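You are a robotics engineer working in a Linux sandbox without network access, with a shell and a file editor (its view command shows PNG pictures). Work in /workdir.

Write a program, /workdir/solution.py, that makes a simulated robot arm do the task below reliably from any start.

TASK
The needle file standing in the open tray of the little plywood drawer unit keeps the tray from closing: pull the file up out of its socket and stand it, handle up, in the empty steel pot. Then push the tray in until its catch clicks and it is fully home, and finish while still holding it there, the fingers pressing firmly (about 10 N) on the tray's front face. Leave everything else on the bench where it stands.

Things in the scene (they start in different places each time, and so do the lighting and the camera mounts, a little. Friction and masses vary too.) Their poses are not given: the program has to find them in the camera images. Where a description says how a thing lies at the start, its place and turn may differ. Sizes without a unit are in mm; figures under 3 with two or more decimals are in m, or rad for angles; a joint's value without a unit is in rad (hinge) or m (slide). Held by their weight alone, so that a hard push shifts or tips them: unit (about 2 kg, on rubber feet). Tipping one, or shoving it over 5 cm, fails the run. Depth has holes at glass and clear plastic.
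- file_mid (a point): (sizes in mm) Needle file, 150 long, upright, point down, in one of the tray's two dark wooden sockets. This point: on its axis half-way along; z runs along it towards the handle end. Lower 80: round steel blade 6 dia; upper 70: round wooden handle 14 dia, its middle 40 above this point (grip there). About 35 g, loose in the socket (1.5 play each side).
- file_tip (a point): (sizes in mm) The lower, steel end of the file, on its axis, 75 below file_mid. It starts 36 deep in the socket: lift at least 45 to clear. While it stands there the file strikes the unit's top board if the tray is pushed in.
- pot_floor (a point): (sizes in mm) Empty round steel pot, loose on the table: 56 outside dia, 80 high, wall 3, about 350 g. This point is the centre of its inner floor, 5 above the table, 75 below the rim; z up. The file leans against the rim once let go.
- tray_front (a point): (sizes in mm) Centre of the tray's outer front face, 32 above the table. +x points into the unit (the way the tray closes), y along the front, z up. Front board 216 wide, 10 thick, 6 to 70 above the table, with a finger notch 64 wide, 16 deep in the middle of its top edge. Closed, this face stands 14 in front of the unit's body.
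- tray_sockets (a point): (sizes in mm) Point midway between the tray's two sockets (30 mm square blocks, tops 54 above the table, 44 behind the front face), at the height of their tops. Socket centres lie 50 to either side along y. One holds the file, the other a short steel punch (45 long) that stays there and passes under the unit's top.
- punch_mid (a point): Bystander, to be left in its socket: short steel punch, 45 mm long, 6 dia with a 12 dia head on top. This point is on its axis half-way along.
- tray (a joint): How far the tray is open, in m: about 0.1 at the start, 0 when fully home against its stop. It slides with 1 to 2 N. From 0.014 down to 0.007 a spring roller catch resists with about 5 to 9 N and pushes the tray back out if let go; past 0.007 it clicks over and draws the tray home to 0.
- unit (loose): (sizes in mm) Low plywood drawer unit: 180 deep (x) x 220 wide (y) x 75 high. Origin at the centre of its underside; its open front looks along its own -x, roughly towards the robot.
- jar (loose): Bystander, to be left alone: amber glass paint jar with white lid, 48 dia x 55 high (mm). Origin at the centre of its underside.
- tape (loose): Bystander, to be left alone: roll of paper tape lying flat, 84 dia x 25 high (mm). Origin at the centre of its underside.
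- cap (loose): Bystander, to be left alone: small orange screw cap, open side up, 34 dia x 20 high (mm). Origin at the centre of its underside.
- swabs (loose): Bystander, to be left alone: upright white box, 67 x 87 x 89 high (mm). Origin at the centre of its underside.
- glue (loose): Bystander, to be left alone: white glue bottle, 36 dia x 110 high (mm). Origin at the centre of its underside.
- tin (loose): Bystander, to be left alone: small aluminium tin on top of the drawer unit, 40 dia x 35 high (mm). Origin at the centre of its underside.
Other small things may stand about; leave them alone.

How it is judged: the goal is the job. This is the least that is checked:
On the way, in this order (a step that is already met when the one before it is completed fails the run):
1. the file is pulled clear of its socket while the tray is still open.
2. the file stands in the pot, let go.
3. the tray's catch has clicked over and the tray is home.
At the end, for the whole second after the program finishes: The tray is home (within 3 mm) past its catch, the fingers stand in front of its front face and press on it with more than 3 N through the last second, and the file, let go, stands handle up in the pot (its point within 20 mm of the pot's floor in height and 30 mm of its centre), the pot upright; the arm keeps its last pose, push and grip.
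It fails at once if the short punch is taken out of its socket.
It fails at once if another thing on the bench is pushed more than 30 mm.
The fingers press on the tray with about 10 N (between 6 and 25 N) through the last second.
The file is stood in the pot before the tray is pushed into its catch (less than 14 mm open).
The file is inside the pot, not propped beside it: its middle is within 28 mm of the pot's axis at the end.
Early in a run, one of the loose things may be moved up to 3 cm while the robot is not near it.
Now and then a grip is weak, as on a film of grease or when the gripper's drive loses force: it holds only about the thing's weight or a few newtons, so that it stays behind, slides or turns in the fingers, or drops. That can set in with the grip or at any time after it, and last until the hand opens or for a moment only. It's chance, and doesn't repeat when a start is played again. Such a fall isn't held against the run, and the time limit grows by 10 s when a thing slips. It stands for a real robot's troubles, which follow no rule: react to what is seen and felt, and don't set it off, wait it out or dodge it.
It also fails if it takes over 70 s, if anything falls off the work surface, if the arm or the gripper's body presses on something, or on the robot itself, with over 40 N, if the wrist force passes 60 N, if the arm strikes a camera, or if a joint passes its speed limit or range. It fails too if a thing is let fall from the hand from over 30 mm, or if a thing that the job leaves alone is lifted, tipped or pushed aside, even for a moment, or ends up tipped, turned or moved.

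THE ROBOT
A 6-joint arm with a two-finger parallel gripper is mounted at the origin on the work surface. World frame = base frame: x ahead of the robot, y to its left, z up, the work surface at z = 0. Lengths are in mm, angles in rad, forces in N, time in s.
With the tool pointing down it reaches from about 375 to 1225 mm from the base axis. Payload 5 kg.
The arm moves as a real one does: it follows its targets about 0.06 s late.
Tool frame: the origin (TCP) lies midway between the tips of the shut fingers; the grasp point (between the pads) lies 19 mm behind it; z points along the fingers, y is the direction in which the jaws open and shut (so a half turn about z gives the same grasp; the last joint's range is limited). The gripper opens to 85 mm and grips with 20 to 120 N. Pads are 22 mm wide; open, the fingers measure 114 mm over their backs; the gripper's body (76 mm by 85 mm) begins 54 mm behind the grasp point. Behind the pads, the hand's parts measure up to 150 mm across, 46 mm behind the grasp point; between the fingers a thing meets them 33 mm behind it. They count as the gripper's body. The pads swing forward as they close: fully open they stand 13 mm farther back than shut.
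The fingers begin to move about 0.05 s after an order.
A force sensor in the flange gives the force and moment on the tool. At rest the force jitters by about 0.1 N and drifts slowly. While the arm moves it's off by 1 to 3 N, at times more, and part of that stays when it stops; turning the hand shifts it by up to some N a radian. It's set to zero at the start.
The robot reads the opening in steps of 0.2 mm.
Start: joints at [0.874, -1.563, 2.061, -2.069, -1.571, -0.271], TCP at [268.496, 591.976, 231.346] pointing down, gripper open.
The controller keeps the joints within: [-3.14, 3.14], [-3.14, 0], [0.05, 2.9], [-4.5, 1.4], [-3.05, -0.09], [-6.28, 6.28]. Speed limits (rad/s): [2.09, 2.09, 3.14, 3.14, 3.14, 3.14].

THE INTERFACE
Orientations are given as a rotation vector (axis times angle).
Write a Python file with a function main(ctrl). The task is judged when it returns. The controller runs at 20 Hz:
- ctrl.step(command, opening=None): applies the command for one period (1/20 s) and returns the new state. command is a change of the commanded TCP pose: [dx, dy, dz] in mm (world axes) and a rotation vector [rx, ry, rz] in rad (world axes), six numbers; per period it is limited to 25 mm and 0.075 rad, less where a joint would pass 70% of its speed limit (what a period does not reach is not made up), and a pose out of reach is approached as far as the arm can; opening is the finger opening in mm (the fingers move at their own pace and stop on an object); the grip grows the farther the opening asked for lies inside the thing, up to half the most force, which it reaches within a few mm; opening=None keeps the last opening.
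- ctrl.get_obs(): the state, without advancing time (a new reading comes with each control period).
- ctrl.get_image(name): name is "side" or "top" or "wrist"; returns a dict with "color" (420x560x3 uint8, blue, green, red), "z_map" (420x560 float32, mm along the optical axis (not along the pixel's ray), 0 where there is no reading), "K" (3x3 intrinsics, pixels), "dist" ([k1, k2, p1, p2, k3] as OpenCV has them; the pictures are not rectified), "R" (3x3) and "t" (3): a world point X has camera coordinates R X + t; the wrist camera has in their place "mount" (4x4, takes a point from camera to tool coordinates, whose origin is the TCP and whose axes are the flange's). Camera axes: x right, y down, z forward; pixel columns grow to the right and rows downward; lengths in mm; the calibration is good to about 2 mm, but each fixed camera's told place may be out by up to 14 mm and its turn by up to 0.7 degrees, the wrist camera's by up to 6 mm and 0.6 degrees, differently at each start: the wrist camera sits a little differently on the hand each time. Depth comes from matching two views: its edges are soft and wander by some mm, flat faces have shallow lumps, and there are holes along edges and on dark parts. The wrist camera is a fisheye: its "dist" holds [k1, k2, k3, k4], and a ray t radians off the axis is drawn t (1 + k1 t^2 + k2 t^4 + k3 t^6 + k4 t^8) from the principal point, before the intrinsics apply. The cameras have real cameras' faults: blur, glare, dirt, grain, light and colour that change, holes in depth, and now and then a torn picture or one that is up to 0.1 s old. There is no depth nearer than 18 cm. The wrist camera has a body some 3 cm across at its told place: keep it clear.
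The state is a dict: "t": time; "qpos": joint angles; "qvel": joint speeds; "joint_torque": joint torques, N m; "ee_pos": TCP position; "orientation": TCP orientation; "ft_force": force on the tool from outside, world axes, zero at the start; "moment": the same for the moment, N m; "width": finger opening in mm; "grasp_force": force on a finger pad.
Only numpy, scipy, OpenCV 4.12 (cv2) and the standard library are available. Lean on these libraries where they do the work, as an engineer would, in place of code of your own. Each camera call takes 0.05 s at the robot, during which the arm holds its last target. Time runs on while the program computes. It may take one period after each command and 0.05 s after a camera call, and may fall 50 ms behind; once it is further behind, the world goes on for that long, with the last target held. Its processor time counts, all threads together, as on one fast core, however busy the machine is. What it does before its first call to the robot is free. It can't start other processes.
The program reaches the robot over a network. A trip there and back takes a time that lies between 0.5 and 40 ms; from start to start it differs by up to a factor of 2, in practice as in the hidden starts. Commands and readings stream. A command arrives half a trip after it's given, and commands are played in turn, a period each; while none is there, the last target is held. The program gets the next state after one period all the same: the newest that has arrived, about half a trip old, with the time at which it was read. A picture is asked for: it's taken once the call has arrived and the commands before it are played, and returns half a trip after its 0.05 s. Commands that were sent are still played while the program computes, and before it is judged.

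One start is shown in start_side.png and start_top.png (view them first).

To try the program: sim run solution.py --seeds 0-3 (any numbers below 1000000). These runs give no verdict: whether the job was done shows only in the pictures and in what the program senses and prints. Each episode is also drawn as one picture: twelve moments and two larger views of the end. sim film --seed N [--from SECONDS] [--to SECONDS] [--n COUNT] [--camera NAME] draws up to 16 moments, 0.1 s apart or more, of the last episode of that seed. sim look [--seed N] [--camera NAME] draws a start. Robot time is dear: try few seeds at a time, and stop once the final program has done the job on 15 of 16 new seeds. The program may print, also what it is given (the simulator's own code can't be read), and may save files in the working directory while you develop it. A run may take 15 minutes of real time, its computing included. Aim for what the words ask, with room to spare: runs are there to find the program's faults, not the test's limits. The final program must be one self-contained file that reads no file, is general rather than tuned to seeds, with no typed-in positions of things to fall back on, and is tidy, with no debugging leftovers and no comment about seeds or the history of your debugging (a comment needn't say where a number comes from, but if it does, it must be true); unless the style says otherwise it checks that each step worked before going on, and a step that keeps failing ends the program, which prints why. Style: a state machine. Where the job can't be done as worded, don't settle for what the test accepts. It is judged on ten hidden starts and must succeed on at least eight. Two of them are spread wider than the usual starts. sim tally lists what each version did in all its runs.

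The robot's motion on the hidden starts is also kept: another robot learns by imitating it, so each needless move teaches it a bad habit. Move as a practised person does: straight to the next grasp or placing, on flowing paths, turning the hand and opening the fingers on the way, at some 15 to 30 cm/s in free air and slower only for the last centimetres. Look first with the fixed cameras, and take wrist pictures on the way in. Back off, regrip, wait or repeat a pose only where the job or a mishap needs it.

View /workdir/start_side.png

View /workdir/start_top.png

```bash
cd /workdir; ls -la; sim --help; sim run --help; sim look --help; sim film --help; nproc; python3 -c "import cv2,scipy,numpy;print(cv2.__version__,scipy.__version__,numpy.__version__)"; python3 -c "import matplotlib"
```

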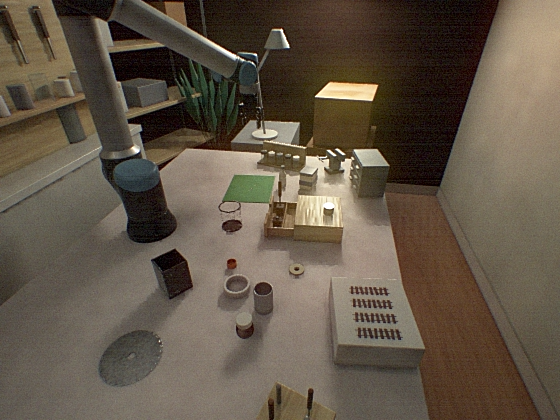

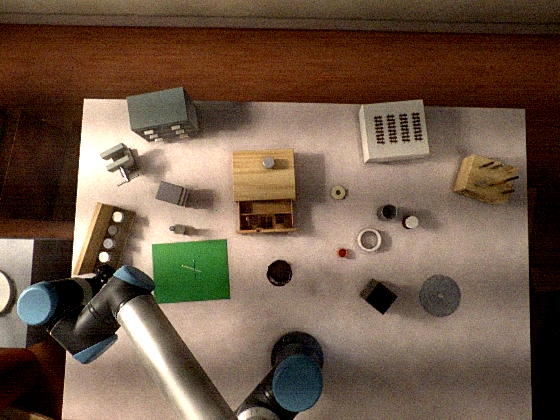

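```text
total 900
drwxr-xr-x  3 agent agent   4096 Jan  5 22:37 .
drwxr-xr-x 23 root  root    4096 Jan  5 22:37 ..
drwxr-xr-x  2 agent agent   4096 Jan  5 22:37 pics
-rw-r--r--  1 agent agent 429559 Jan  1  1970 start_side.png
-rw-r--r--  1 agent agent 477620 Jan  1  1970 start_top.png
usage: sim [-h] {run,look,film,tally} ...

positional arguments:
  {run,look,film,tally}

options:
  -h, --help            show this help message and exit
usage: sim run [-h] [--seeds SEEDS] [--film] program

positional arguments:
  program

options:
  -h, --help     show this help message and exit
  --seeds SEEDS
  --film
usage: sim look [-h] [--seed SEED] [--camera CAMERA]

options:
  -h, --help       show this help message and exit
  --seed SEED
  --camera CAMERA
usage: sim film [-h] [--seed SEED] [--from START] [--to STOP] [--n N]
                [--camera CAMERA]

options:
  -h, --help       show this help message and exit
  --seed SEED
  --from START
  --to STOP
  --n N
  --camera CAMERA
4
4.12.0 1.16.1 2.3.5
Traceback (most recent call last):
  File "<string>", line 1, in <module>
    import matplotlib
ModuleNotFoundError: No module named 'matplotlib'
```

```bash
cd /workdir; mkdir -p data; cat > cap.py <<'E'
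import pickle, time, numpy as np, os
def main(ctrl):
    d={'obs':ctrl.get_obs()}
    for n in ['top','side','wrist']:
        d[n]=[ctrl.get_image(n) for _ in range(3 if n!='wrist' else 1)]
    fn='data/c_%d.pkl'%time.time_ns()
    pickle.dump(d,open(fn,'wb')); print(fn, os.getcwd())
E
time sim run cap.py --seeds 0-1; ls data pics; sim tally
```

```bash
cd /workdir; sim look --seed 2; sim look --seed 3 --camera wrist; ls pics
```

```text
seed 0: ran (1.78 s)
  peaks (forces smoothed over 0.04 s; joint_speed as a share of its limit): {'wrist_N': 0.04, 'joint_speed': 0.0}
  printed:
    data/c_1799188660485052136.pkl /workdir
seed 1: ran (1.72 s)
  peaks (forces smoothed over 0.04 s; joint_speed as a share of its limit): {'wrist_N': 0.04, 'joint_speed': 0.0}
  printed:
    data/c_1799188660170382184.pkl /workdir
2 run
data:
c_1799188660170382184.pkl
c_1799188660485052136.pkl

pics:
version 1, cap.py: 2 runs, on seeds 0-1; peak wrist force 0 N, highest fall 0 mm, largest shift of a thing to be left alone 0 mm
The program as it stands hasn't run.

real	0m10.182s
user	0m0.025s
sys	0m0.017s
```

```text
picture: /workdir/pics/look_1.png
picture: /workdir/pics/look_2.png
look_1.png
look_2.png
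```

```bash
cd /workdir; mv data/c_1799188660485052136.pkl data/s0.pkl; mv data/c_1799188660170382184.pkl data/s1.pkl; python3 -c "
import pickle,numpy as np,cv2
np.set_printoptions(precision=3,suppress=True)
for s in (0,1):
  d=pickle.load(open(f'data/s{s}.pkl','rb'));print(d['obs'])
  rows=[]
  for n in ['top','side','wrist']:
    i=d[n][0];print(n,{k:v for k,v in i.items() if k not in('color','z_map')})
    if 'R' in i: print(-np.array(i['R']).T@i['t'])
    z=i['z_map'];lo,hi=np.percentile(z[z>0],[2,80]);c=cv2.applyColorMap(np.clip((z-lo)/(hi-lo)*255,0,255).astype('u1'),cv2.COLORMAP_JET);c[z==0]=0
    rows.append(np.vstack([i['color'],c]))
  cv2.imwrite(f'v{s}.png',np.hstack(rows))
"
```

View /workdir/v0.png

View /workdir/v1.png

View /workdir/pics/look_1.png

```text
{'t': 0.0, 'qpos': array([ 0.874, -1.563,  2.061, -2.069, -1.571, -0.271]), 'qvel': array([ 0.   , -0.   , -0.002, -0.   , -0.002,  0.   ]), 'joint_torque': array([  0.006, -42.226, -41.448,  -4.116,   0.002,   0.003]), 'ee_pos': array([268.494, 591.963, 231.336]), 'orientation': array([-2.641, -1.702, -0.   ]), 'ft_force': array([0., 0., 0.]), 'moment': array([-0.   , -0.001,  0.001]), 'grasp_force': 0.0, 'width': 85.32000000000001}
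top {'K': array([[377.475,   0.   , 287.941],
       [  0.   , 377.067, 210.025],
       [  0.   ,   0.   ,   1.   ]]), 'dist': array([-0.055,  0.064,  0.   , -0.   , -0.021]), 'R': array([[-0.013, -1.   ,  0.001],
       [-0.997,  0.013, -0.078],
       [ 0.078, -0.002, -0.997]]), 't': array([  28.578,  543.967, 1328.657])}
[ 439.394   24.261 1366.891]
side {'K': array([[305.865,   0.   , 279.663],
       [  0.   , 305.865, 215.788],
       [  0.   ,   0.   ,   1.   ]]), 'dist': array([0., 0., 0., 0., 0.]), 'R': array([[ 0.981,  0.196,  0.004],
       [ 0.111, -0.539, -0.835],
       [-0.162,  0.819, -0.55 ]]), 't': array([-528.713,   22.434, 1249.611])}
[ 717.897 -907.986  708.345]
wrist {'K': array([[189.957,   0.   , 280.206],
       [  0.   , 169.062, 212.487],
       [  0.   ,   0.   ,   1.   ]]), 'dist': array([-0.015, -0.031,  0.01 , -0.001]), 'mount': array([[  -0.   ,   -0.964,   -0.265,   67.589],
       [   1.   ,   -0.   ,   -0.001,   23.922],
       [   0.   ,   -0.265,    0.964, -142.675],
       [   0.   ,    0.   ,    0.   ,    1.   ]])}
{'t': 0.0, 'qpos': array([ 0.874, -1.563,  2.061, -2.069, -1.571, -0.271]), 'qvel': array([-0.001,  0.   , -0.001,  0.   ,  0.001,  0.001]), 'joint_torque': array([  0.008, -42.236, -41.444,  -4.115,   0.011,   0.007]), 'ee_pos': array([268.495, 591.979, 231.342]), 'orientation': array([-2.641, -1.702, -0.   ]), 'ft_force': array([0., 0., 0.]), 'moment': array([0.013, 0.009, 0.005]), 'grasp_force': 0.0, 'width': 85.32000000000001}
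top {'K': array([[377.475,   0.   , 287.941],
       [  0.   , 377.067, 210.025],
       [  0.   ,   0.   ,   1.   ]]), 'dist': array([-0.055,  0.064,  0.   , -0.   , -0.021]), 'R': array([[-0.02 , -1.   , -0.007],
       [-0.996,  0.021, -0.086],
       [ 0.086,  0.005, -0.996]]), 't': array([  55.623,  527.408, 1341.559])}
[ 411.105   37.535 1382.251]
side {'K': array([[305.865,   0.   , 279.663],
       [  0.   , 305.865, 215.788],
       [  0.   ,   0.   ,   1.   ]]), 'dist': array([0., 0., 0., 0., 0.]), 'R': array([[ 0.985,  0.173, -0.026],
       [ 0.077, -0.561, -0.824],
       [-0.158,  0.809, -0.566]]), 't': array([-532.166,   40.241, 1246.828])}
[ 717.328 -894.15   724.801]
wrist {'K': array([[189.957,   0.   , 280.206],
       [  0.   , 169.062, 212.487],
       [  0.   ,   0.   ,   1.   ]]), 'dist': array([-0.015, -0.031,  0.01 , -0.001]), 'mount': array([[  -0.   ,   -0.964,   -0.265,   67.589],
       [   1.   ,   -0.   ,   -0.001,   23.922],
       [   0.   ,   -0.265,    0.964, -142.677],
       [   0.   ,    0.   ,    0.   ,    1.   ]])}
```

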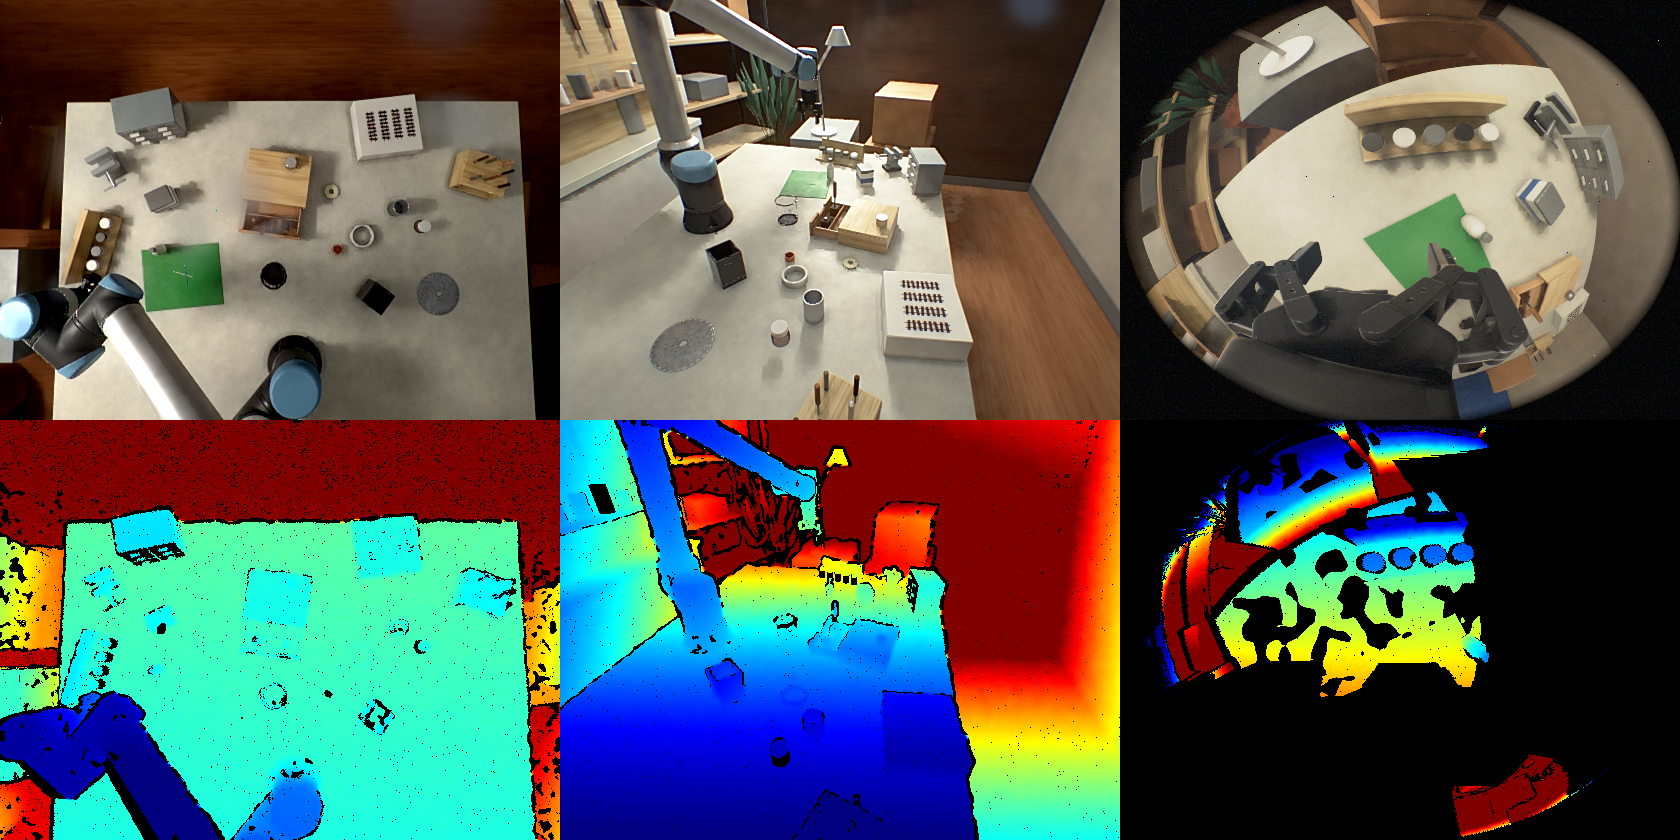

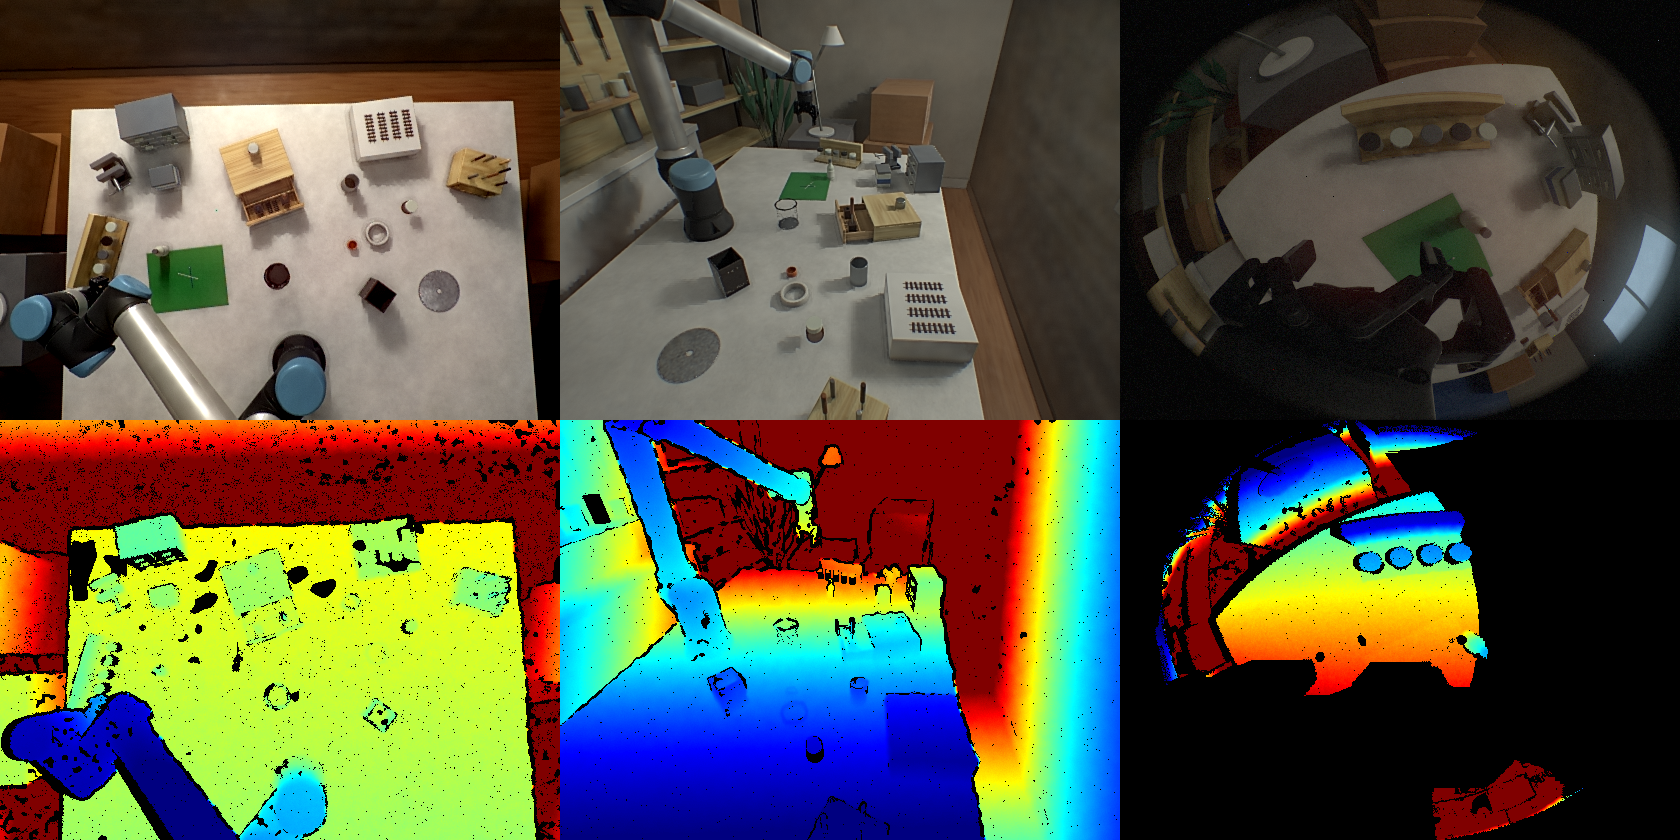

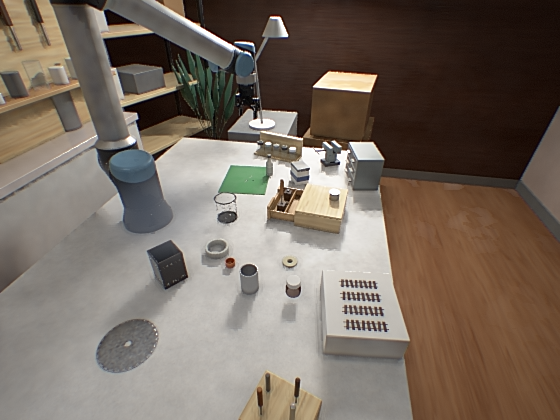

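```bash
cd /workdir; cat > grab.sh <<'E'
#!/bin/bash
# usage: grab.sh prog seeds prefix
sim run $1 --seeds $2 | tee last.log
python3 - <<P
import re,os
s=None
for l in open('last.log'):
    m=re.match(r'seed (\d+):',l)
    if m: s=m.group(1)
    m=re.search(r'(data/c_\d+.pkl)',l)
    if m: os.rename(m.group(1),'data/$3%s.pkl'%s)
P
E
chmod +x grab.sh; ./grab.sh cap.py 2-13 s >/dev/null; cat > hm.py <<'E'
import pickle,numpy as np,cv2
def cloud(i):
    h,w=i['z_map'].shape
    u,v=np.meshgrid(np.arange(w),np.arange(h))
    p=cv2.undistortPoints(np.stack([u,v],-1).reshape(-1,1,2).astype('f4'),i['K'],i['dist']).reshape(h,w,2)
    P=np.dstack([p,np.ones((h,w))])*i['z_map'][...,None]
    return (P-i['t'])@i['R']
if __name__=='__main__':
  rows=[]
  for s in (0,1,2):
    d=pickle.load(open(f'data/s{s}.pkl','rb'))
    r=[]
    for n,(x0,y0) in (('top',(215,120)),('side',(190,160))):
        i=d[n][0];P=cloud(i);z=P[...,2]
        m=(abs(z)<25)&(i['z_map']>0)&(P[...,0]>200)&(P[...,0]<850)&(abs(P[...,1])<600)
        A=np.c_[P[m][:,:2],np.ones(m.sum())];c=np.linalg.lstsq(A,z[m],rcond=None)[0];res=z[m]-A@c;print(n,c,np.median(abs(res))*1.48)
        z=z-P[...,:2]@c[:2]-c[2]
        c=cv2.applyColorMap(np.clip((z+10)/170*255,0,255).astype('u1'),cv2.COLORMAP_TURBO);c[i['z_map']==0]=0
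        for im in (i['color'],c): r.append(cv2.resize(im[y0:y0+170,x0:x0+210],None,fx=2.3,fy=2.3,interpolation=cv2.INTER_NEAREST))
    rows.append(np.hstack(r))
  cv2.imwrite('v.png',np.vstack(rows))
  T=[pickle.load(open(f'data/s{s}.pkl','rb'))['top'][0]['color'][70:350,60:540] for s in range(2,14)]
  cv2.imwrite('v0.png',np.vstack([np.hstack(T[k:k+3]) for k in range(0,12,3)]))
E
python3 hm.py
```

View /workdir/v.png

View /workdir/v0.png

```text
top [-4.55614444e-03  2.99084464e-03  6.08984491e+00] 4.418228170484286
side [-0.010214    0.00766938  7.55295994] 2.504196002695263
top [-3.34240679e-03  1.00426570e-02  3.39379017e+00] 4.581627080950626
side [-1.17171352e-03  1.20635188e-03 -8.96793897e+00] 3.2238020581351208
top [3.06658305e-03 3.36191934e-03 1.46989492e+01] 4.101542928798671
side [ 0.00695839  0.00677861 -1.66293795] 2.463944772195766
```

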